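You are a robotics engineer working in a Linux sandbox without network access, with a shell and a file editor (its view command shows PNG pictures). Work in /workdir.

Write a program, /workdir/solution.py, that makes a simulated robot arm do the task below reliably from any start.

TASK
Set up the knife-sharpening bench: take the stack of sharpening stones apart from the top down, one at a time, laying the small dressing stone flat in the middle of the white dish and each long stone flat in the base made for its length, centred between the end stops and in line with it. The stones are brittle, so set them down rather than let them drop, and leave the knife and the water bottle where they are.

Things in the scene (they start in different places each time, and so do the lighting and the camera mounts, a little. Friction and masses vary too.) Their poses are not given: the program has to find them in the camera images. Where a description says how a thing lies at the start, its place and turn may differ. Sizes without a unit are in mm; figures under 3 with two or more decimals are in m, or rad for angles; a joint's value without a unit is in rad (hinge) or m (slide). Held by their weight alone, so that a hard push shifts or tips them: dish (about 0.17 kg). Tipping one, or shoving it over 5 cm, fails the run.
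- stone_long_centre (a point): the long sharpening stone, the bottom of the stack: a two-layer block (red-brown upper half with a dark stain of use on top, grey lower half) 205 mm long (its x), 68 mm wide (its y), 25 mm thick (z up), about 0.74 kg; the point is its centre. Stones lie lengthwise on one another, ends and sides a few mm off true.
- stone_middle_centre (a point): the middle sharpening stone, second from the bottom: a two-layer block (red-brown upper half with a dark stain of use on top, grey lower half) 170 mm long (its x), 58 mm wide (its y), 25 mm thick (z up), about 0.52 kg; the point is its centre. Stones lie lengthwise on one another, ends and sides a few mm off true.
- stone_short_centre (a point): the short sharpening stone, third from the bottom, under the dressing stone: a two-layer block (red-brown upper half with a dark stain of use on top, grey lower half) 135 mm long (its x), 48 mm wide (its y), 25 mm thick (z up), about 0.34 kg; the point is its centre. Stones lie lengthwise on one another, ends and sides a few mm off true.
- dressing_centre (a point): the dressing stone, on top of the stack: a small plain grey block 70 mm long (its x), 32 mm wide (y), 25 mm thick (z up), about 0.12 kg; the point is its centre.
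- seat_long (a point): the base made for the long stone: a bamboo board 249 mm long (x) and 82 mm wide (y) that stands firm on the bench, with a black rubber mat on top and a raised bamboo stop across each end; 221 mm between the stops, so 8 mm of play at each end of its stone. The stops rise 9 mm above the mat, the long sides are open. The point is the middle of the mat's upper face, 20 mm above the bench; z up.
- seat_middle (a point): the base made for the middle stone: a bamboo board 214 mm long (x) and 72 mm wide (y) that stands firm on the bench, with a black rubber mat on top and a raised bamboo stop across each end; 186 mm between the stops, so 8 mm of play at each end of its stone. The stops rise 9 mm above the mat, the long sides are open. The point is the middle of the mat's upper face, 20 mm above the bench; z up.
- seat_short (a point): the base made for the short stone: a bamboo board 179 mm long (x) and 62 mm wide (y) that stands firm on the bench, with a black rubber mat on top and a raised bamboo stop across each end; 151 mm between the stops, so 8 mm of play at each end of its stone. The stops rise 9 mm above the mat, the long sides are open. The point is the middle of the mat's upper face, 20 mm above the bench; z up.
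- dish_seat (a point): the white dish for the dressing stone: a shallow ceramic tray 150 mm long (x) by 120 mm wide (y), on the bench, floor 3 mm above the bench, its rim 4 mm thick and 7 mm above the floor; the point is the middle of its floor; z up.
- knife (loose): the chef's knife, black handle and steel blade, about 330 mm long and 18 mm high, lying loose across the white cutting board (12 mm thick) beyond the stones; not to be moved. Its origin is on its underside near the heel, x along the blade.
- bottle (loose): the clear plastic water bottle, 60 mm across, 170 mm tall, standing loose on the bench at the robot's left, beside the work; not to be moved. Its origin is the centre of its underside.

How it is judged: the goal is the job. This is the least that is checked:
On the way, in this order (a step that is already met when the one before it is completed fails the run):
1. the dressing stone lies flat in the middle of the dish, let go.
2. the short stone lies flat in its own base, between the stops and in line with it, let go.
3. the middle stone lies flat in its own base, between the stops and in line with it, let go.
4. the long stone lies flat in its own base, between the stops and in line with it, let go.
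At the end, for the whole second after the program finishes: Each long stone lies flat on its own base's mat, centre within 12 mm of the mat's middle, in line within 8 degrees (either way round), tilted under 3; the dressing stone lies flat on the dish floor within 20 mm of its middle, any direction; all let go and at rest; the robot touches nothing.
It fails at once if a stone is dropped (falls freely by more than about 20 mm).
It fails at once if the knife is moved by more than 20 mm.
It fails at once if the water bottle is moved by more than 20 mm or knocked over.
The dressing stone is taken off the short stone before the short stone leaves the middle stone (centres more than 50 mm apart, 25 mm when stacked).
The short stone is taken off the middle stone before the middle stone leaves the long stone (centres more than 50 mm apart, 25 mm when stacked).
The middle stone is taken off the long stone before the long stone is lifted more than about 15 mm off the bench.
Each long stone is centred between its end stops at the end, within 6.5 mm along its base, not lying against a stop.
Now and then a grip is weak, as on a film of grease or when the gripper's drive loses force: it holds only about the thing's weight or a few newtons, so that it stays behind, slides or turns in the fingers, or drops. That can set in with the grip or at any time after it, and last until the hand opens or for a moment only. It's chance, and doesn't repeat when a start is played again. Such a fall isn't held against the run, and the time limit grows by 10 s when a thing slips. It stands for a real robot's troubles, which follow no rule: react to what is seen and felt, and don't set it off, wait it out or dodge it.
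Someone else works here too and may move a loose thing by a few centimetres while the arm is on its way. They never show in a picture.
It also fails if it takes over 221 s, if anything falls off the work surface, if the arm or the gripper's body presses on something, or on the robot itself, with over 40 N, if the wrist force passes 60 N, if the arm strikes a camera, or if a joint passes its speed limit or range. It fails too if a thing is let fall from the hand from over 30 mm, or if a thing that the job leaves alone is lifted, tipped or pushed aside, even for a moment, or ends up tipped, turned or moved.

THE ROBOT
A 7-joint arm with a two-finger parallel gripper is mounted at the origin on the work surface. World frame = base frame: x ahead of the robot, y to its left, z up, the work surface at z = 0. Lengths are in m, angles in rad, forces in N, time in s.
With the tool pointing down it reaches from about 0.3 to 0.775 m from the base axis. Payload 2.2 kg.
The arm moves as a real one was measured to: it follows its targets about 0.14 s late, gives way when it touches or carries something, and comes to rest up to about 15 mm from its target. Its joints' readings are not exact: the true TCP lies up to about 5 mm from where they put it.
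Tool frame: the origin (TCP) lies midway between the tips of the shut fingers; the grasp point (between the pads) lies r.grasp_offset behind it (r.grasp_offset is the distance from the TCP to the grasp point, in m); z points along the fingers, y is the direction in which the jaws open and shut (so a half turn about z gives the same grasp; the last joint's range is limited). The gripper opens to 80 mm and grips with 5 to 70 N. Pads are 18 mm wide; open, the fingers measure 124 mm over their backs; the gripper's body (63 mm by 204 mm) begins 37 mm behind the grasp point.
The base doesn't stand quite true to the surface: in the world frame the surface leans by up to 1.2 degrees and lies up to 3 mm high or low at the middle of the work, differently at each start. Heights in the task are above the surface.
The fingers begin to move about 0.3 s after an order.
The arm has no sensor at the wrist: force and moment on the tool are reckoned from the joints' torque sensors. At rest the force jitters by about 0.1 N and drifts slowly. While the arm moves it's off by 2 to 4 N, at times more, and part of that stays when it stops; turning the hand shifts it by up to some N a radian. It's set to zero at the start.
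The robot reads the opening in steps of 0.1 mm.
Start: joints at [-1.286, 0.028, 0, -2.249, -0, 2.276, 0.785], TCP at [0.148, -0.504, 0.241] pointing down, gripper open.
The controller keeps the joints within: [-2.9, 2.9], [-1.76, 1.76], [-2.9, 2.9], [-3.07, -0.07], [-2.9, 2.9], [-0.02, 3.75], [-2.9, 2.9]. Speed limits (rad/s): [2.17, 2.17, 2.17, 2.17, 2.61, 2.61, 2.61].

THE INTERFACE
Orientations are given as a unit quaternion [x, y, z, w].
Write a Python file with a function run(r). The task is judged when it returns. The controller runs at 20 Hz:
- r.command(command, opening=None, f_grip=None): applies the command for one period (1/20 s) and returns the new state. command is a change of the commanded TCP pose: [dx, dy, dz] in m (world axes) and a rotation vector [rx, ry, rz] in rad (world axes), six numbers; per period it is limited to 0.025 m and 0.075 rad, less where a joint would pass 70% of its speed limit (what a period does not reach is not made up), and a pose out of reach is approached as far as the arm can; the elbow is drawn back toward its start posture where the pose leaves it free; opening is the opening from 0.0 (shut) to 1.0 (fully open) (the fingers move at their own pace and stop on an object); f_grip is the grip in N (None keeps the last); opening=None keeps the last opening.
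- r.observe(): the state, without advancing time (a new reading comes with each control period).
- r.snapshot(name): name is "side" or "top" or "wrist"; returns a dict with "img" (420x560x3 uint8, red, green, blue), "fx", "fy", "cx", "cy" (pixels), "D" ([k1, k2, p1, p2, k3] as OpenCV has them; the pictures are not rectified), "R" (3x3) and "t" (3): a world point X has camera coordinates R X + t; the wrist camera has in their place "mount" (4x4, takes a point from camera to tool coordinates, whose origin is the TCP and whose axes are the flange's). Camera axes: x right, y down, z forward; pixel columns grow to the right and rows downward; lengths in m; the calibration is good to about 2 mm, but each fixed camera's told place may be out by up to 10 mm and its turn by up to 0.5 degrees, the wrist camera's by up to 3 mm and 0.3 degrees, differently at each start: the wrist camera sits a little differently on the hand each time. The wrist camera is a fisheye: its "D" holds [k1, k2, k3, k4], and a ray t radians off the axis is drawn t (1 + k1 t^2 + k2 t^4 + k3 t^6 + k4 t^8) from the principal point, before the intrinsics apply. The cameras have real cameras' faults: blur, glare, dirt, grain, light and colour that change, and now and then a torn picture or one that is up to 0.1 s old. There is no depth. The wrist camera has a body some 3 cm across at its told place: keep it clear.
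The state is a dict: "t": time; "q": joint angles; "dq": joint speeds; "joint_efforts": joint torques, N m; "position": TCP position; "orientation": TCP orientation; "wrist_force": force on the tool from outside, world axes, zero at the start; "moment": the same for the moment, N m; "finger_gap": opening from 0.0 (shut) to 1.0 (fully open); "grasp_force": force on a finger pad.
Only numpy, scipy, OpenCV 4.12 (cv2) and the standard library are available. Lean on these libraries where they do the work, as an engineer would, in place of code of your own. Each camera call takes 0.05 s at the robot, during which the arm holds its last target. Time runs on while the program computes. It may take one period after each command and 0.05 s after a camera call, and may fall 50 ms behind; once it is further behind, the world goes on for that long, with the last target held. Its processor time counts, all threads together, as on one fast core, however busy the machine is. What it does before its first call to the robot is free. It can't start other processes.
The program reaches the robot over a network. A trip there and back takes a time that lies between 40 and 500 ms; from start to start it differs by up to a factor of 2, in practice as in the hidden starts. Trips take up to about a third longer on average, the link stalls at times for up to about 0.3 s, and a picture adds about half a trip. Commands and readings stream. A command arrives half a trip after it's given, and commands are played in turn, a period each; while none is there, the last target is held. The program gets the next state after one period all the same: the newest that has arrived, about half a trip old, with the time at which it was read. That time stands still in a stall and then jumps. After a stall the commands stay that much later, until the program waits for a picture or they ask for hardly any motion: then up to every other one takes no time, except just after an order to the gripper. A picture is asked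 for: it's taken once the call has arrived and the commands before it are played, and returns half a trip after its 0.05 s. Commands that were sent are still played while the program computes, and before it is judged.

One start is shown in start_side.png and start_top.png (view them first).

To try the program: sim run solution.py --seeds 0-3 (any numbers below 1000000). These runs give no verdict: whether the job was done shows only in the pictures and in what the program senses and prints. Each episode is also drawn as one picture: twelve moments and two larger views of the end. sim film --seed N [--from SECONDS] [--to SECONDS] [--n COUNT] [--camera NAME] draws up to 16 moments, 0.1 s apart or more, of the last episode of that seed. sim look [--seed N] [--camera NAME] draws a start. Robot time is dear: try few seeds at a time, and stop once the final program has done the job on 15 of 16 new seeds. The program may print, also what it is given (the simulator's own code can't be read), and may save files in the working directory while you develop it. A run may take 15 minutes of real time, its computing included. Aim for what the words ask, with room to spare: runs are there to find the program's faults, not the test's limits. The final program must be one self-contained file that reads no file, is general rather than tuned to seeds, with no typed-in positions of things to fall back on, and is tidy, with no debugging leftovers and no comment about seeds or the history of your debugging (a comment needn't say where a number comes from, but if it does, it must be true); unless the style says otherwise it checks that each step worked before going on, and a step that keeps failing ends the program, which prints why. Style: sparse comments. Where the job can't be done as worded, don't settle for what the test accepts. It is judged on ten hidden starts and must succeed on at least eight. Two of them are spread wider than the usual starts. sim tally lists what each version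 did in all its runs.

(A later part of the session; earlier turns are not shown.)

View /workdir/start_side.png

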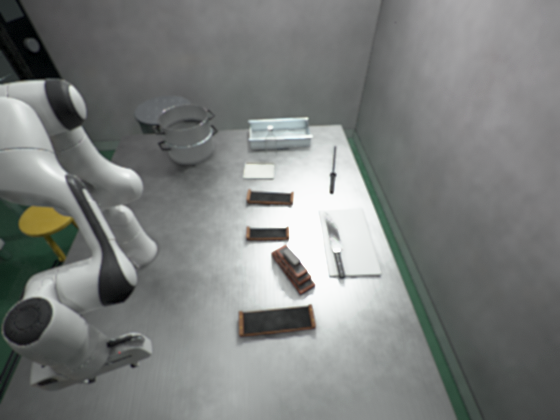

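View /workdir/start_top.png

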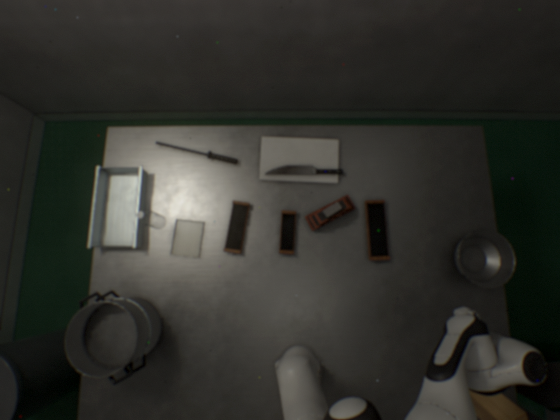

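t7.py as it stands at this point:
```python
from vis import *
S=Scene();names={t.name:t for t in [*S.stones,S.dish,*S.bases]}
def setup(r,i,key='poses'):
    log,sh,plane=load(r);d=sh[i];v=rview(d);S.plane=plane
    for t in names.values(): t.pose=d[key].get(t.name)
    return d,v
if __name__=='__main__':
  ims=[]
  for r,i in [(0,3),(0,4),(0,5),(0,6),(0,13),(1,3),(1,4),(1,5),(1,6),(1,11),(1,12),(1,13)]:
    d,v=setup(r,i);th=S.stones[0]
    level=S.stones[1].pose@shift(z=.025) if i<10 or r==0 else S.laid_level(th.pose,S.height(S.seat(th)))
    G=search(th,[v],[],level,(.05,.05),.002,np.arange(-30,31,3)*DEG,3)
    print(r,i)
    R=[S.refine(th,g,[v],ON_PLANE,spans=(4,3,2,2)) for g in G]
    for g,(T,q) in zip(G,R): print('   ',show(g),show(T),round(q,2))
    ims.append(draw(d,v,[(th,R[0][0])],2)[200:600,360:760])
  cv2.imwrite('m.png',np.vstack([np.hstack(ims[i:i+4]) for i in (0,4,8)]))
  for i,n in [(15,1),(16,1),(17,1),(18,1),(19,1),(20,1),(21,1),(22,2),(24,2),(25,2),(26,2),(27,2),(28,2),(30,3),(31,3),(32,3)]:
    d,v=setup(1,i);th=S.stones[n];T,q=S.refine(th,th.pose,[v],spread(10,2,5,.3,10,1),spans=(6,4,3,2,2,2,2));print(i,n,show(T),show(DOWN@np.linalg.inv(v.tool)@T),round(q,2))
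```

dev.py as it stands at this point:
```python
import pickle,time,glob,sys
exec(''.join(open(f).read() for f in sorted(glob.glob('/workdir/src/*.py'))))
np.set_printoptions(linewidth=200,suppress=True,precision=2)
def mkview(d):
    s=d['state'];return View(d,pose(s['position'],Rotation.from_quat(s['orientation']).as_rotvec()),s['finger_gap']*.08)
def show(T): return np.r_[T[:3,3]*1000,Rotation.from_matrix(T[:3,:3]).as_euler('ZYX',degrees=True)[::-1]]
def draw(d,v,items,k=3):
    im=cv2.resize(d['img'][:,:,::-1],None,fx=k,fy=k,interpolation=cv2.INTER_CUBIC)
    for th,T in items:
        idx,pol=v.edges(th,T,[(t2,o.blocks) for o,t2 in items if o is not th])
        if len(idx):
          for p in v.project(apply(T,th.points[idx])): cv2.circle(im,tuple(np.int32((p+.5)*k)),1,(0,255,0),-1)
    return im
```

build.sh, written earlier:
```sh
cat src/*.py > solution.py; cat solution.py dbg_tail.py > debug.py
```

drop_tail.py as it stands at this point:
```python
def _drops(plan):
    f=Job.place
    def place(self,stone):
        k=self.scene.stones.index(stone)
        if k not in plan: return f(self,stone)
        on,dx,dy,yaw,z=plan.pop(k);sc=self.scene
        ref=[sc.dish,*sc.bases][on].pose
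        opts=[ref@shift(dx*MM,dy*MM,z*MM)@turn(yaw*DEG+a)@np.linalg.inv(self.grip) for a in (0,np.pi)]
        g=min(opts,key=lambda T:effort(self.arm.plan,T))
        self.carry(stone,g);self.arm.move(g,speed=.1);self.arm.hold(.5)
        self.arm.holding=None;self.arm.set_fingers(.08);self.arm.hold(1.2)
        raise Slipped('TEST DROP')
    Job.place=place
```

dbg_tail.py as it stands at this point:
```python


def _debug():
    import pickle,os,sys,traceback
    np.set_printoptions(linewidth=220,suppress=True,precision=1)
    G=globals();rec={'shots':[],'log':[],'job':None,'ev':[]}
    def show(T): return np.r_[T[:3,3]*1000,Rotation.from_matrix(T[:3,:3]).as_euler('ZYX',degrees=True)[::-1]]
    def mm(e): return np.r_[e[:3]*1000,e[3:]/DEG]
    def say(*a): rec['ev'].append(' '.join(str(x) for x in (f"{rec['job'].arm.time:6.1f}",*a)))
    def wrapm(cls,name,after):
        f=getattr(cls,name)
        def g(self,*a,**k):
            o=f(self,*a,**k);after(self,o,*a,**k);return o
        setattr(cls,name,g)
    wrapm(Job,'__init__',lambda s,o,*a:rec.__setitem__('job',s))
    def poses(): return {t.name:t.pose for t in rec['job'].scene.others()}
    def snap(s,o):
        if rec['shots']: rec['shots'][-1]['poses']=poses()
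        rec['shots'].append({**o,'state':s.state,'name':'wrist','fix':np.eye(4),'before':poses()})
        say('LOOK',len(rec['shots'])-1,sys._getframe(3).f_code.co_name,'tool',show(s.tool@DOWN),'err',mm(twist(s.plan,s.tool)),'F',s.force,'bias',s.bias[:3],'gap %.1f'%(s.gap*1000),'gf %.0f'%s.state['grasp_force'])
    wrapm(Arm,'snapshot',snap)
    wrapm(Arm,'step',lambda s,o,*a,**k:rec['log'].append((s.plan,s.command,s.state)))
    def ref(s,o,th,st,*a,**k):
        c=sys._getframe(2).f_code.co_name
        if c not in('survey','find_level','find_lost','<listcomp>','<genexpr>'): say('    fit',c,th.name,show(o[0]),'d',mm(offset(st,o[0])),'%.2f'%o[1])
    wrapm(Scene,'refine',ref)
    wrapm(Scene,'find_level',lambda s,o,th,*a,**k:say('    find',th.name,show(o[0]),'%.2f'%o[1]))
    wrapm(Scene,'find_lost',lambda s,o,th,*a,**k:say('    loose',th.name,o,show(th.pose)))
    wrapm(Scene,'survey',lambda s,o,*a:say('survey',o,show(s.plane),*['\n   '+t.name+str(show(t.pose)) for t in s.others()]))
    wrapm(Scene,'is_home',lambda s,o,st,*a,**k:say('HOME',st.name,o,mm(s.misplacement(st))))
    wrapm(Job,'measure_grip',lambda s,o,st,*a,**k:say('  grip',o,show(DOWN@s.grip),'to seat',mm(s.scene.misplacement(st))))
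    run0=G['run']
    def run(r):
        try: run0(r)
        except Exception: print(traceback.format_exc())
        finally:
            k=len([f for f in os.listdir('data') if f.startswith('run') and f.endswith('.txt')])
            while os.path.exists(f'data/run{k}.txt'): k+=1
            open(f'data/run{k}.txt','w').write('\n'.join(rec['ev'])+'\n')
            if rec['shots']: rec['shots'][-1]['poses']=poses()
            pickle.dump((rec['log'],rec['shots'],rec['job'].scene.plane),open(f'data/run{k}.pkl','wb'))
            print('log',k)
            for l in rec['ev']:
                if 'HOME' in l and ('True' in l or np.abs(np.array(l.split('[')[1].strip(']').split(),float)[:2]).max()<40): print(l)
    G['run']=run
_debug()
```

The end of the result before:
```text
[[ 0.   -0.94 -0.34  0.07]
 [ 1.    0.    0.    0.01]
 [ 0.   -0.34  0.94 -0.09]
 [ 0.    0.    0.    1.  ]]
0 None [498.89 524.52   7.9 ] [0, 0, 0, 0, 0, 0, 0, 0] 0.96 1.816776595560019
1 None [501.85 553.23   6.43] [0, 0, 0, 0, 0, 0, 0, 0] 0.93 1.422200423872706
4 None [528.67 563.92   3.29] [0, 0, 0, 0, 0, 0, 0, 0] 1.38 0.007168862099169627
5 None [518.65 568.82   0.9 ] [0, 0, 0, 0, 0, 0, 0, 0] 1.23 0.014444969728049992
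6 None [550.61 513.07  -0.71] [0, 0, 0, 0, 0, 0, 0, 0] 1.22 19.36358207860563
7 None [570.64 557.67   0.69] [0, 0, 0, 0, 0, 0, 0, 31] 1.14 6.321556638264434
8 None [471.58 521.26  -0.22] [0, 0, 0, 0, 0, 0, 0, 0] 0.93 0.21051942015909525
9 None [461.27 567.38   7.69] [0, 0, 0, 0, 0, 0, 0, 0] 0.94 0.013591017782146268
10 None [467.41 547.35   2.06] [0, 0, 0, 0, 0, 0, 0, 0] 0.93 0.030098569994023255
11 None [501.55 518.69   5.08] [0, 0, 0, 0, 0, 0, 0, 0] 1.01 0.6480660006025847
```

```bash
cd /workdir && python3 -c "
from t7 import *
for r in [6,7]:
    log,sh,pl=load(r);S2=Scene();m=S2.survey([rview(d) for d in sh[:3]])
    for x in S2.others(): print(r,x.name,show(x.pose),show(sh[2]['poses'][x.name]),show(sh[9]['poses'][x.name]))
"; sed -i 's/key=lambda T:effort(self.arm.plan,T)/key=self.awkwardness/' drop_tail.py; sed -i "s/for t in s.others()\]))/for t in [*s.others(),s.bottle] if t.pose is not None]))/" dbg_tail.py; sh build.sh
sed 's/ahead = min(choices, key=.*/ahead = choices[-1]/' debug.py > offc.py
sim run debug.py --seeds 2 2>&1 | tail -20; sim run offc.py --seeds 8 2>&1 | tail -20; sim tally | tail -4
```

```text
6 dressing stone [ 580.23 -300.97   68.73    0.47    0.12  -48.83] [ 580.23 -300.97   68.73    0.47    0.12  -48.83] [384.7  202.63  17.76   0.03  -0.42  11.06]
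6 short stone [ 580.35 -300.79   43.73    0.47    0.12  -48.83] [ 580.35 -300.79   43.73    0.47    0.12  -48.83] [ 580.8  -303.96   44.7     0.48    0.12  -48.43]
6 middle stone [ 580.47 -300.62   18.73    0.47    0.12  -48.83] [ 580.47 -300.62   18.73    0.47    0.12  -48.83] [ 581.12 -301.98   21.42    0.47    0.13  -50.25]
6 long stone [ 580.59 -300.44   -6.27    0.47    0.12  -48.83] [ 580.59 -300.44   -6.27    0.47    0.12  -48.83] [ 578.96 -299.74   -6.57    0.47    0.14  -50.95]
6 dish [390.48 188.94  -3.78   0.41  -0.26  -2.84] [380.77 205.7   -3.68   0.42  -0.24  -4.63] [380.74 203.82  -0.77   0.42  -0.24  -4.39]
6 short base [423.65 353.09  -1.92   0.34  -0.35  11.97] [423.65 353.09  -1.92   0.34  -0.35  11.97] [423.65 353.09  -1.92   0.34  -0.35  11.97]
6 middle base [ 416.55 -398.11   -8.42    0.4    -0.28    0.92] [ 416.55 -398.11   -8.42    0.4    -0.28    0.92] [ 416.55 -398.11   -8.42    0.4    -0.28    0.92]
6 long base [428.66 -32.87  -4.98   0.44  -0.22  -8.09] [428.66 -32.87  -4.98   0.44  -0.22  -8.09] [428.66 -32.87  -4.98   0.44  -0.22  -8.09]
7 dressing stone [629.62 212.13  72.25  -0.47   0.53 -84.27] [629.62 212.13  72.25  -0.47   0.53 -84.27] [634.98 218.87  75.36   0.45  -0.56  98.28]
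7 short stone [629.39 212.34  47.25  -0.47   0.53 -84.27] [629.39 212.34  47.25  -0.47   0.53 -84.27] [630.77 213.08  50.41  -0.47   0.53 -84.27]
7 middle stone [629.16 212.55  22.25  -0.47   0.53 -84.27] [629.16 212.55  22.25  -0.47   0.53 -84.27] [629.79 212.42  25.18  -0.47   0.53 -84.6 ]
7 long stone [628.93 212.76  -2.75  -0.47   0.53 -84.27] [628.93 212.76  -2.75  -0.47   0.53 -84.27] [626.84 217.3   -0.43  -0.47   0.55 -83.22]
7 dish [434.95  60.33  -2.29   0.42   0.58  -7.42] [432.15  66.    -2.26   0.41   0.58  -7.42] [432.15  66.    -2.26   0.41   0.58  -7.42]
7 short base [ 554.69 -302.41   -6.92    0.52    0.49    3.77] [ 554.69 -302.41   -6.92    0.52    0.49    3.77] [ 554.69 -302.41   -6.92    0.52    0.49    3.77]
7 middle base [ 517.83 -115.64   -4.85    0.41    0.59   -8.39] [ 517.83 -115.64   -4.85    0.41    0.59   -8.39] [ 517.83 -115.64   -4.85    0.41    0.59   -8.39]
7 long base [508.72 451.67   1.05   0.38   0.61 -10.77] [508.72 451.67   1.04   0.38   0.61 -10.77] [508.72 451.67   1.04   0.38   0.61 -10.77]
seed 2: ran (135.42 s, 2.96 s of it while the program computed)
  peaks (forces smoothed over 0.04 s; joint_speed as a share of its limit): {'wrist_N': 10.95, 'joint_speed': 0.51}; upsets: ['dish was moved 19 mm at 23.4 s']
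  printed:
    All four stones are in place.
    log 16
      39.7 HOME dressing stone True [  0.3   2.4   3.   -0.    0.  -90. ]
      65.8 HOME short stone True [-1.1  0.2  2.1 -0.   0.   0.1]
      92.5 HOME middle stone True [-1.  -0.1  1.2 -0.   0.   0. ]
     122.5 HOME long stone True [-0.2  0.1  1.7  0.  -0.  -0.2]
     126.0 HOME dressing stone True [ -0.3   4.   -3.3  -0.    0.  -89.7]
     129.8 HOME middle stone True [-1.2 -0.2  1.5 -0.   0.  -0.1]
     133.7 HOME short stone True [-0.9 -0.   1.8  0.   0.   0.2]
seed 2 drawn, picture: /workdir/pics/film_21_2.png
1 run
seed 8: ran (149.92 s, 3.48 s of it while the program computed)
  peaks (forces smoothed over 0.04 s; joint_speed as a share of its limit): {'wrist_N': 12.63, 'joint_speed': 0.5}; upsets: ['dish was moved 16 mm at 26.7 s']
  printed:
    All four stones are in place.
    log 17
      42.8 HOME dressing stone True [ -1.8  -1.9   0.3   0.   -0.  -74.2]
      71.9 HOME short stone True [-0.4 -0.2  1.2 -0.   0.   0.1]
     102.1 HOME middle stone True [ 0.7 -0.6  1.4  0.   0.  -0.1]
     135.0 HOME long stone True [ 1.4 -0.9  1.6  0.   0.  -0.3]
     138.4 HOME dressing stone True [ -5.3  -1.5   0.    0.   -0.  -75.2]
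     142.5 HOME middle stone True [ 1.  -0.7  1.6  0.   0.  -0.1]
     148.1 HOME short stone True [-0.5 -0.1  1.8 -0.   0.   0.2]
seed 8 drawn, picture: /workdir/pics/film_22_8.png
1 run
version 11, dropB.py: 1 runs, on seeds 4; peak wrist force 13 N, highest fall 3 mm, largest shift of a thing to be left alone 0 mm
version 12, debug.py: 1 runs, on seeds 2; peak wrist force 11 N, highest fall 0 mm, largest shift of a thing to be left alone 0 mm
version 13, offc.py: 1 runs, on seeds 8; peak wrist force 13 N, highest fall 0 mm, largest shift of a thing to be left alone 0 mm
The program as it stands hasn't run.
```

```bash
cd /workdir && grep -E "grip |LOOK|update_home" data/run17.txt | awk '$1>104 && $1<136' | cut -c1-190; grep -E "grip " data/run16.txt | tail -5; python3 -c "
from t7 import *
import dev
f=Scene.refine
def g(s,th,st,v,*a,**k):
    o=f(s,th,st,v,*a,**k)
    if th.name=='dish' and o[1]>.45: print('   ',show(st),show(o[0]),round(o[1],2),v[0].eye)
    return o
Scene.refine=g
for r in [0,1,4,5,6,7,8,9,10,11]:
    log,sh,pl=load(r);S2=Scene();print(r,show(sh[9]['poses']['dish']));m=S2.survey([rview(d) for d in sh[:3]])
"
```

```text
 106.9 LOOK 31 view_from_above tool [ 478.7 -491.6  133.1    1.    -0.3   57.8] err [-1.3  2.6 -1.9  0.8  0.7  0.5] F [ 5.8  3.9 -0.2] bias [ 0.9  0.4 -4.9] gap 80.0 gf 0
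 110.9 LOOK 32 pick tool [ 547.3 -387.7   32.3    0.3   -0.3   57.6] err [-0.6  2.4  0.3  0.4  0.2  0.2] F [5.7 4.3 0.2] bias [ 2.  -0.4 -5. ] gap 80.0 gf 0
 112.5 LOOK 33 pick tool [ 548.2 -387.5   32.5    0.2   -0.2   57.7] err [-0.9  1.7  1.   0.3  0.2  0.1] F [5.4 3.9 0.6] bias [ 1.9  0.1 -4.7] gap 80.0 gf 0
 114.7 LOOK 34 pick tool [ 549.1 -389.     6.8   -0.1   -0.1   57.6] err [ 0.   0.2  0.1  0.  -0.   0. ] F [5.  4.9 0.4] bias [ 1.4  0.8 -3.6] gap 80.0 gf 0
 117.8 LOOK 35 lift tool [ 549.2 -387.7   27.6   -0.    -0.4   57.5] err [ 0.1  1.4  1.   0.4 -0.1 -0.1] F [ 5.3  3.  -6.6] bias [ 1.4  0.8 -3.6] gap 67.2 gf 60
 117.8     fit measure_grip long stone [ 518.9 -433.7   19.8    0.    -0.3   57.6] d [-0.1 -0.1  0.6  0.   0.1  0.1] 1.00
 117.8     fit measure_grip long stone [ 519.  -433.7   19.6    0.    -0.4   57.7] d [ 0.  -0.1 -0.2  0.   0.   0.1] 1.00
 117.8   grip True [-55.1   0.8  -7.7   0.    0.    0.2] to seat [ 119.4 -387.5   -1.7    0.3   -0.2   60.5]
 123.0 LOOK 36 place tool [360.1 -38.5  73.3   0.5  -0.6 176.8] err [-3.6 -1.4  1.7 -0.4  0.8 -0.2] F [ 0.7  6.  -7.5] bias [ 1.1  1.3 -2.7] gap 67.2 gf 60
 123.0     fit measure_grip long stone [415.  -42.3  65.4   0.5  -0.5 177. ] d [-0.  -0.1  0.3  0.   0.2  0. ] 1.00
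 123.0     fit measure_grip long stone [415.  -42.3  65.1   0.5  -0.6 177. ] d [ 0.1 -0.  -0.2  0.   0.   0. ] 1.00
 123.0   grip True [-55.    0.7  -7.6   0.    0.    0.2] to seat [-3.6 -1.7 44.2 -0.5  0.8 -0.2]
 125.0 LOOK 37 place tool [361.3 -38.7  46.3   0.2  -0.2 177.1] err [-2.4 -1.5 -0.2 -0.2  0.3  0.2] F [-0.2  6.1 -6. ] bias [ 1.6  1.5 -3.6] gap 67.2 gf 60
 125.0     fit measure_grip long stone [416.5 -42.2  39.3   0.2   0.3 177.3] d [-0.3  0.   0.7  0.   0.5 -0. ] 1.00
 125.0     fit measure_grip long stone [416.3 -42.2  38.5   0.2  -0.2 177.3] d [ 0.2  0.  -0.8  0.   0.  -0. ] 1.00
 125.0   grip True [-55.1   0.7  -7.7   0.    0.    0.2] to seat [-2.3 -1.5 17.5 -0.2  0.3  0.1]
 125.0     fit update_home long base [418.8 -42.   -0.4   0.   -0.1  -2.8] d [ 0.1 -1.2 -1.4  0.  -0.   0. ] 0.52
 125.0     fit update_home long base [422.6 -42.2  -0.3   0.   -0.1  -2.8] d [ 3.9 -1.2 -1.3  0.  -0.   0. ] 1.00
 126.8 LOOK 38 place tool [366.7 -38.8  46.3   0.2   0.1 177. ] err [-0.8 -0.2  1.1 -0.2  0.1  0. ] F [-0.1  6.3 -7.9] bias [ 0.3  1.  -3.7] gap 67.2 gf 60
 126.8     fit measure_grip long stone [421.9 -42.4  39.4   0.2   0.5 177.2] d [-0.1 -0.   0.7  0.   0.4  0. ] 1.00
 126.8     fit measure_grip long stone [421.8 -42.4  38.7   0.2   0.1 177.2] d [ 0.1  0.  -0.6  0.   0.  -0. ] 1.00
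 126.8   grip True [-55.1   0.7  -7.6   0.    0.    0.2] to seat [-0.7 -0.3 19.  -0.2  0.   0. ]
 126.8     fit update_home long base [422.6 -42.2  -0.5   0.   -0.1  -2.8] d [-0.  -0.1 -0.2  0.  -0.  -0. ] 1.00
 126.8     fit update_home long base [422.6 -42.2  -0.5   0.   -0.1  -2.8] d [-0.  -0.1 -0.2  0.  -0.  -0. ] 1.00
 128.7 LOOK 39 place tool [367.5 -38.9  34.9   0.1   0.2 177. ] err [-0.  -0.3  0.9 -0.1 -0.   0. ] F [-0.2  5.2 -6.9] bias [-0.3  1.7 -4.7] gap 67.2 gf 60
 128.7     fit measure_grip long stone [422.8 -42.5  28.4   0.1   0.8 177.2] d [-0.3 -0.   1.   0.   0.7  0. ] 1.00
 128.7     fit measure_grip long stone [422.5 -42.5  27.4   0.1   0.2 177.2] d [ 0.3  0.  -1.   0.   0.  -0. ] 1.00
 128.7   grip True [-55.1   0.7  -7.6   0.    0.    0.2] to seat [ 0.  -0.2  7.9 -0.1 -0.   0. ]
 128.7     fit update_home long base [422.9 -42.3  -0.4   0.   -0.1  -2.8] d [ 0.3  0.   0.1 -0.   0.   0. ] 1.00
 128.7     fit update_home long base [422.9 -42.3  -0.3   0.   -0.1  -2.8] d [ 0.3  0.   0.1 -0.   0.   0. ] 1.00
 130.5 LOOK 40 touch_down tool [367.6 -39.1  28.4   0.2   0.4 176.8] err [-0.2 -0.4  5.3 -0.2 -0.2 -0.2] F [-6.4  6.1  6.9] bias [-0.5  2.1 -4.9] gap 67.2 gf 60
 135.0 LOOK 41 view_from_above tool [495.6 -47.3  93.4  -0.3   0.4 177.1] err [ 3.  -0.8  0.9  0.3 -0.4  0. ] F [0.6 5.7 0.1] bias [-0.5  2.1 -4.9] gap 80.0 gf 0
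 135.0     fit update_home long base [420.4 -42.9  -1.3   0.   -0.1  -2.8] d [-2.5 -0.8 -0.9 -0.   0.  -0. ] 0.95
 135.0     fit update_home long base [420.1 -46.6  -1.6   0.   -0.1  -2.9] d [-2.5 -4.5 -1.2  0.  -0.  -0.1] 0.74
 113.2     fit measure_grip long stone [514.3 452.7  38.5  -0.3  -0.7 169.2] d [-0.2  0.   0.6 -0.  -0.  -0. ] 0.96
 113.2   grip True [-38.9  -0.6  -7.7  -0.   -0.4   0.2] to seat [-0.5 -0.6 18.8 -0.  -0.  -0. ]
 115.1     fit measure_grip long stone [515.  453.4  26.4  -0.3  -1.1 169.2] d [ 0.1  0.  -0.4 -0.  -0.3 -0. ] 0.93
 115.1     fit measure_grip long stone [515.1 453.4  26.8  -0.3  -0.8 169.2] d [-0.1 -0.   0.4 -0.  -0.   0. ] 0.93
 115.1   grip True [-38.9  -0.5  -7.7  -0.   -0.4   0.2] to seat [ 0.1 -0.   6.9 -0.   0.  -0. ]
0 [ 501.29 -302.11   -0.07    0.44    0.54   -1.45]
    [ 502.71 -298.18    0.33    0.52    0.63    0.  ] [ 501.25 -302.23    0.3     0.51    0.65   -1.4 ] 0.99 [ 0.43 -0.35  0.37]
    [ 502.71 -298.18    0.33    0.52    0.63    0.  ] [ 503.99 -299.64    0.26    0.51    0.65   -1.41] 0.92 [ 0.47 -0.01  0.37]
    [554.72 121.81   3.6    0.52   0.63   0.  ] [550.4  118.99   3.62   0.42   0.71  -8.63] 0.48 [ 0.47 -0.01  0.37]
    [ 590.71 -114.18    1.04   -0.63    0.52  -90.  ] [ 588.95 -116.44    1.04   -0.68    0.46  -95.32] 0.47 [ 0.43 -0.35  0.37]
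1 [510.93 327.08   2.29   0.3    0.84  -3.65]
    [503.22 328.72   4.54   0.48   0.86   0.  ] [506.9  329.22   4.39   0.4    0.9   -5.28] 1.0 [0.43 0.33 0.37]
    [503.22 328.72   4.54   0.48   0.86   0.  ] [504.72 326.91   4.47   0.39   0.9   -5.41] 1.0 [ 0.48 -0.02  0.37]
    [479.22 196.73   3.8   -0.86   0.48 -90.  ] [480.09 195.44   3.77  -0.89   0.41 -94.39] 0.6 [ 0.48 -0.02  0.37]
    [523.21 192.73   3.1   -0.86   0.48 -90.  ] [521.71 187.07   3.08  -0.86   0.47 -90.57] 0.6 [ 0.48 -0.02  0.37]
4 [ 558.2  -429.1    -0.51    0.04    0.2     3.31]
    [ 554.67 -421.87    2.64    0.03    0.2     0.  ] [ 554.66 -424.68    2.55    0.05    0.2     3.54] 0.99 [ 0.43 -0.35  0.37]
    [ 554.67 -421.87    2.64    0.03    0.2     0.  ] [ 557.01 -422.64    2.6     0.05    0.2     4.07] 1.0 [ 0.47 -0.01  0.37]
    [742.67 114.13   2.29  -0.2    0.03 -90.  ] [742.18 113.98   2.28  -0.2    0.04 -88.86] 0.62 [ 0.47 -0.01  0.37]
    [742.67 114.13   2.29  -0.2    0.03 -90.  ] [747.19 119.84   2.27  -0.2    0.04 -87.54] 0.6 [0.43 0.33 0.37]
    [722.67 -81.87   2.25   0.03   0.2    0.  ] [723.42 -80.84   2.27   0.04   0.19   1.22] 0.48 [ 0.47 -0.01  0.37]
    [738.67 -65.87   2.21  -0.2    0.03 -90.  ] [741.43 -65.32   2.22  -0.19   0.04 -88.87] 0.57 [ 0.47 -0.01  0.37]
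    [722.67 130.13   2.37   0.03   0.2    0.  ] [722.1  128.8    2.41   0.03   0.19   0.55] 0.5 [ 0.47 -0.01  0.37]
    [722.67 130.13   2.37   0.03   0.2    0.  ] [725.03 134.47   2.39   0.03   0.19  -0.82] 0.45 [0.43 0.33 0.37]
    [454.67 -65.87   3.19   0.03   0.2    0.  ] [455.9  -66.07   3.19   0.04   0.2    1.83] 0.59 [ 0.47 -0.01  0.37]
5 [ 542.51 -203.77   -4.48    0.21    0.87  -10.82]
    [ 542.67 -197.82   -4.41    0.23    0.86  -10.  ] [ 541.75 -201.27   -4.47    0.22    0.87  -10.54] 0.96 [ 0.43 -0.35  0.37]
    [ 542.67 -197.82   -4.41    0.23    0.86  -10.  ] [ 543.89 -197.84   -4.49    0.22    0.87  -10.58] 1.0 [ 0.47 -0.01  0.37]
    [ 534.68 -173.82   -4.14   -0.81    0.37  -90.  ] [ 535.44 -170.03   -4.1    -0.84    0.3   -94.79] 0.68 [ 0.47 -0.01  0.37]
    [ 534.68 -173.82   -4.14   -0.81    0.37  -90.  ] [ 533.85 -179.2    -4.14   -0.84    0.31  -94.48] 0.75 [ 0.43 -0.35  0.37]
    [490.7  230.17  -0.9    0.37   0.81   0.  ] [490.18 224.94  -0.92   0.43   0.78   4.15] 0.54 [ 0.47 -0.01  0.37]
    [ 370.68 -429.82   -3.48   -0.81    0.37  -90.  ] [ 367.81 -426.87   -3.44   -0.8     0.39  -88.91] 0.54 [ 0.43 -0.35  0.37]
6 [380.74 203.82  -0.77   0.42  -0.24  -4.39]
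    [386.69 198.1   -3.71   0.4   -0.28  -0.  ] [381.76 203.48  -3.69   0.41  -0.26  -2.03] 0.81 [0.43 0.33 0.37]
    [386.69 198.1   -3.71   0.4   -0.28  -0.  ] [390.48 188.94  -3.78   0.41  -0.26  -2.84] 0.84 [ 0.47 -0.01  0.37]
    [ 774.69 -113.9    -4.02    0.38   -0.31    5.  ] [ 779.48 -115.94   -4.01    0.38   -0.32    5.88] 0.56 [ 0.47 -0.01  0.37]
    [ 774.69 -113.9    -4.02    0.38   -0.31    5.  ] [ 780.   -113.48   -3.98    0.37   -0.33    7.04] 0.57 [ 0.43 -0.35  0.37]
    [770.69 102.1   -2.52   0.4   -0.28  -0.  ] [772.45 105.21  -2.46   0.39  -0.3    1.74] 0.61 [ 0.47 -0.01  0.37]
    [402.69  78.11  -4.47   0.4   -0.28  -0.  ] [408.08  72.35  -4.49   0.4   -0.29   1.38] 0.46 [ 0.47 -0.01  0.37]
7 [432.15  66.    -2.26   0.41   0.58  -7.42]
    [430.69  66.17  -2.22   0.44   0.57  -5.  ] [432.19  66.08  -2.25   0.41   0.59  -7.48] 0.88 [ 0.47 -0.01  0.37]
    [430.69  66.17  -2.22   0.44   0.57  -5.  ] [434.95  60.33  -2.29   0.42   0.58  -7.42] 0.98 [0.43 0.33 0.37]
    [614.7  542.16   0.15   0.49   0.53   0.  ] [612.54 536.34   0.13   0.48   0.53  -0.53] 0.62 [ 0.47 -0.01  0.37]
    [562.71 542.16   0.63   0.49   0.53   0.  ] [557.51 539.49   0.66   0.48   0.53  -0.69] 0.49 [0.43 0.33 0.37]
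    [562.71 542.16   0.63   0.49   0.53   0.  ] [569.01 534.63   0.51   0.5    0.51   1.09] 0.51 [ 0.47 -0.01  0.37]
    [590.71 542.16   0.37   0.49   0.53   0.  ] [594.73 538.62   0.32   0.48   0.53  -0.96] 0.53 [0.43 0.33 0.37]
8 [ 572.26 -409.76   -3.14   -0.1     0.52   -3.23]
    [ 586.64 -397.88   -0.21   -0.07    0.52   -0.  ] [ 590.71 -395.86   -0.24   -0.1     0.52   -3.23] 0.99 [ 0.43 -0.35  0.37]
    [ 586.64 -397.88   -0.21   -0.07    0.52   -0.  ] [ 591.9  -398.7    -0.26   -0.1     0.52   -3.44] 0.83 [ 0.47 -0.01  0.37]
    [630.64 -81.88  -0.98  -0.52  -0.07 -90.  ] [633.62 -82.71  -0.99  -0.52  -0.05 -88.77] 0.48 [ 0.47 -0.01  0.37]
    [630.64 -81.88  -0.98  -0.52  -0.07 -90.  ] [632.38 -89.41  -0.97  -0.52  -0.05 -87.82] 0.46 [ 0.43 -0.35  0.37]
9 [550.17 -49.14   0.37   0.25   0.98  -0.44]
    [542.59 -45.85   3.57   0.26   0.97   0.  ] [545.24 -46.17   3.48   0.24   0.98  -0.89] 1.0 [ 0.47 -0.01  0.37]
    [542.59 -45.85   3.57   0.26   0.97   0.  ] [544.84 -42.76   3.55   0.24   0.98  -0.77] 0.9 [ 0.43 -0.35  0.37]
    [518.6  234.15   5.23   0.26   0.97   0.  ] [514.57 235.51   5.32   0.29   0.96   1.91] 0.51 [0.44 0.33 0.37]
10 [513.73 177.81  -1.08  -0.    -0.14   4.33]
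    [498.62 162.19   2.11   0.    -0.14  -0.  ] [502.85 163.94   2.11  -0.    -0.14   3.43] 0.81 [0.44 0.33 0.37]
    [498.62 162.19   2.11   0.    -0.14  -0.  ] [501.02 163.66   2.06  -0.01  -0.14   3.63] 1.0 [ 0.47 -0.01  0.37]
    [ 754.62 -149.81    2.72    0.14    0.    -90.  ] [ 753.63 -146.26    2.74    0.15   -0.    -86.77] 0.54 [ 0.47 -0.01  0.37]
    [ 754.62 -149.81    2.72    0.14    0.    -90.  ] [ 754.03 -152.69    2.73    0.15   -0.    -87.63] 0.58 [ 0.43 -0.35  0.37]
    [746.62  30.19   2.71   0.14   0.   -90.  ] [746.3   32.11   2.72   0.14  -0.   -87.26] 0.56 [ 0.47 -0.01  0.37]
    [ 394.63 -145.81    1.84    0.     -0.14   -0.  ] [ 398.92 -142.91    1.87    0.01   -0.14   -2.87] 0.57 [ 0.47 -0.01  0.37]
    [ 370.63 -145.81    1.78    0.     -0.14   -0.  ] [ 378.36 -141.26    1.82    0.01   -0.14   -3.42] 0.5 [ 0.47 -0.01  0.37]
11 [566.4  175.06   0.1    0.82   0.25  13.23]
    [562.66 174.16   0.18   0.8    0.29  10.  ] [565.15 172.8    0.12   0.81   0.25  13.22] 0.99 [0.44 0.33 0.37]
    [562.66 174.16   0.18   0.8    0.29  10.  ] [561.81 176.39   0.2    0.82   0.26  12.09] 0.88 [ 0.47 -0.01  0.37]
    [662.65  10.18  -2.68  -0.42   0.74 -90.  ] [664.22  13.32  -2.65  -0.48   0.71 -94.3 ] 0.47 [ 0.47 -0.01  0.37]
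```

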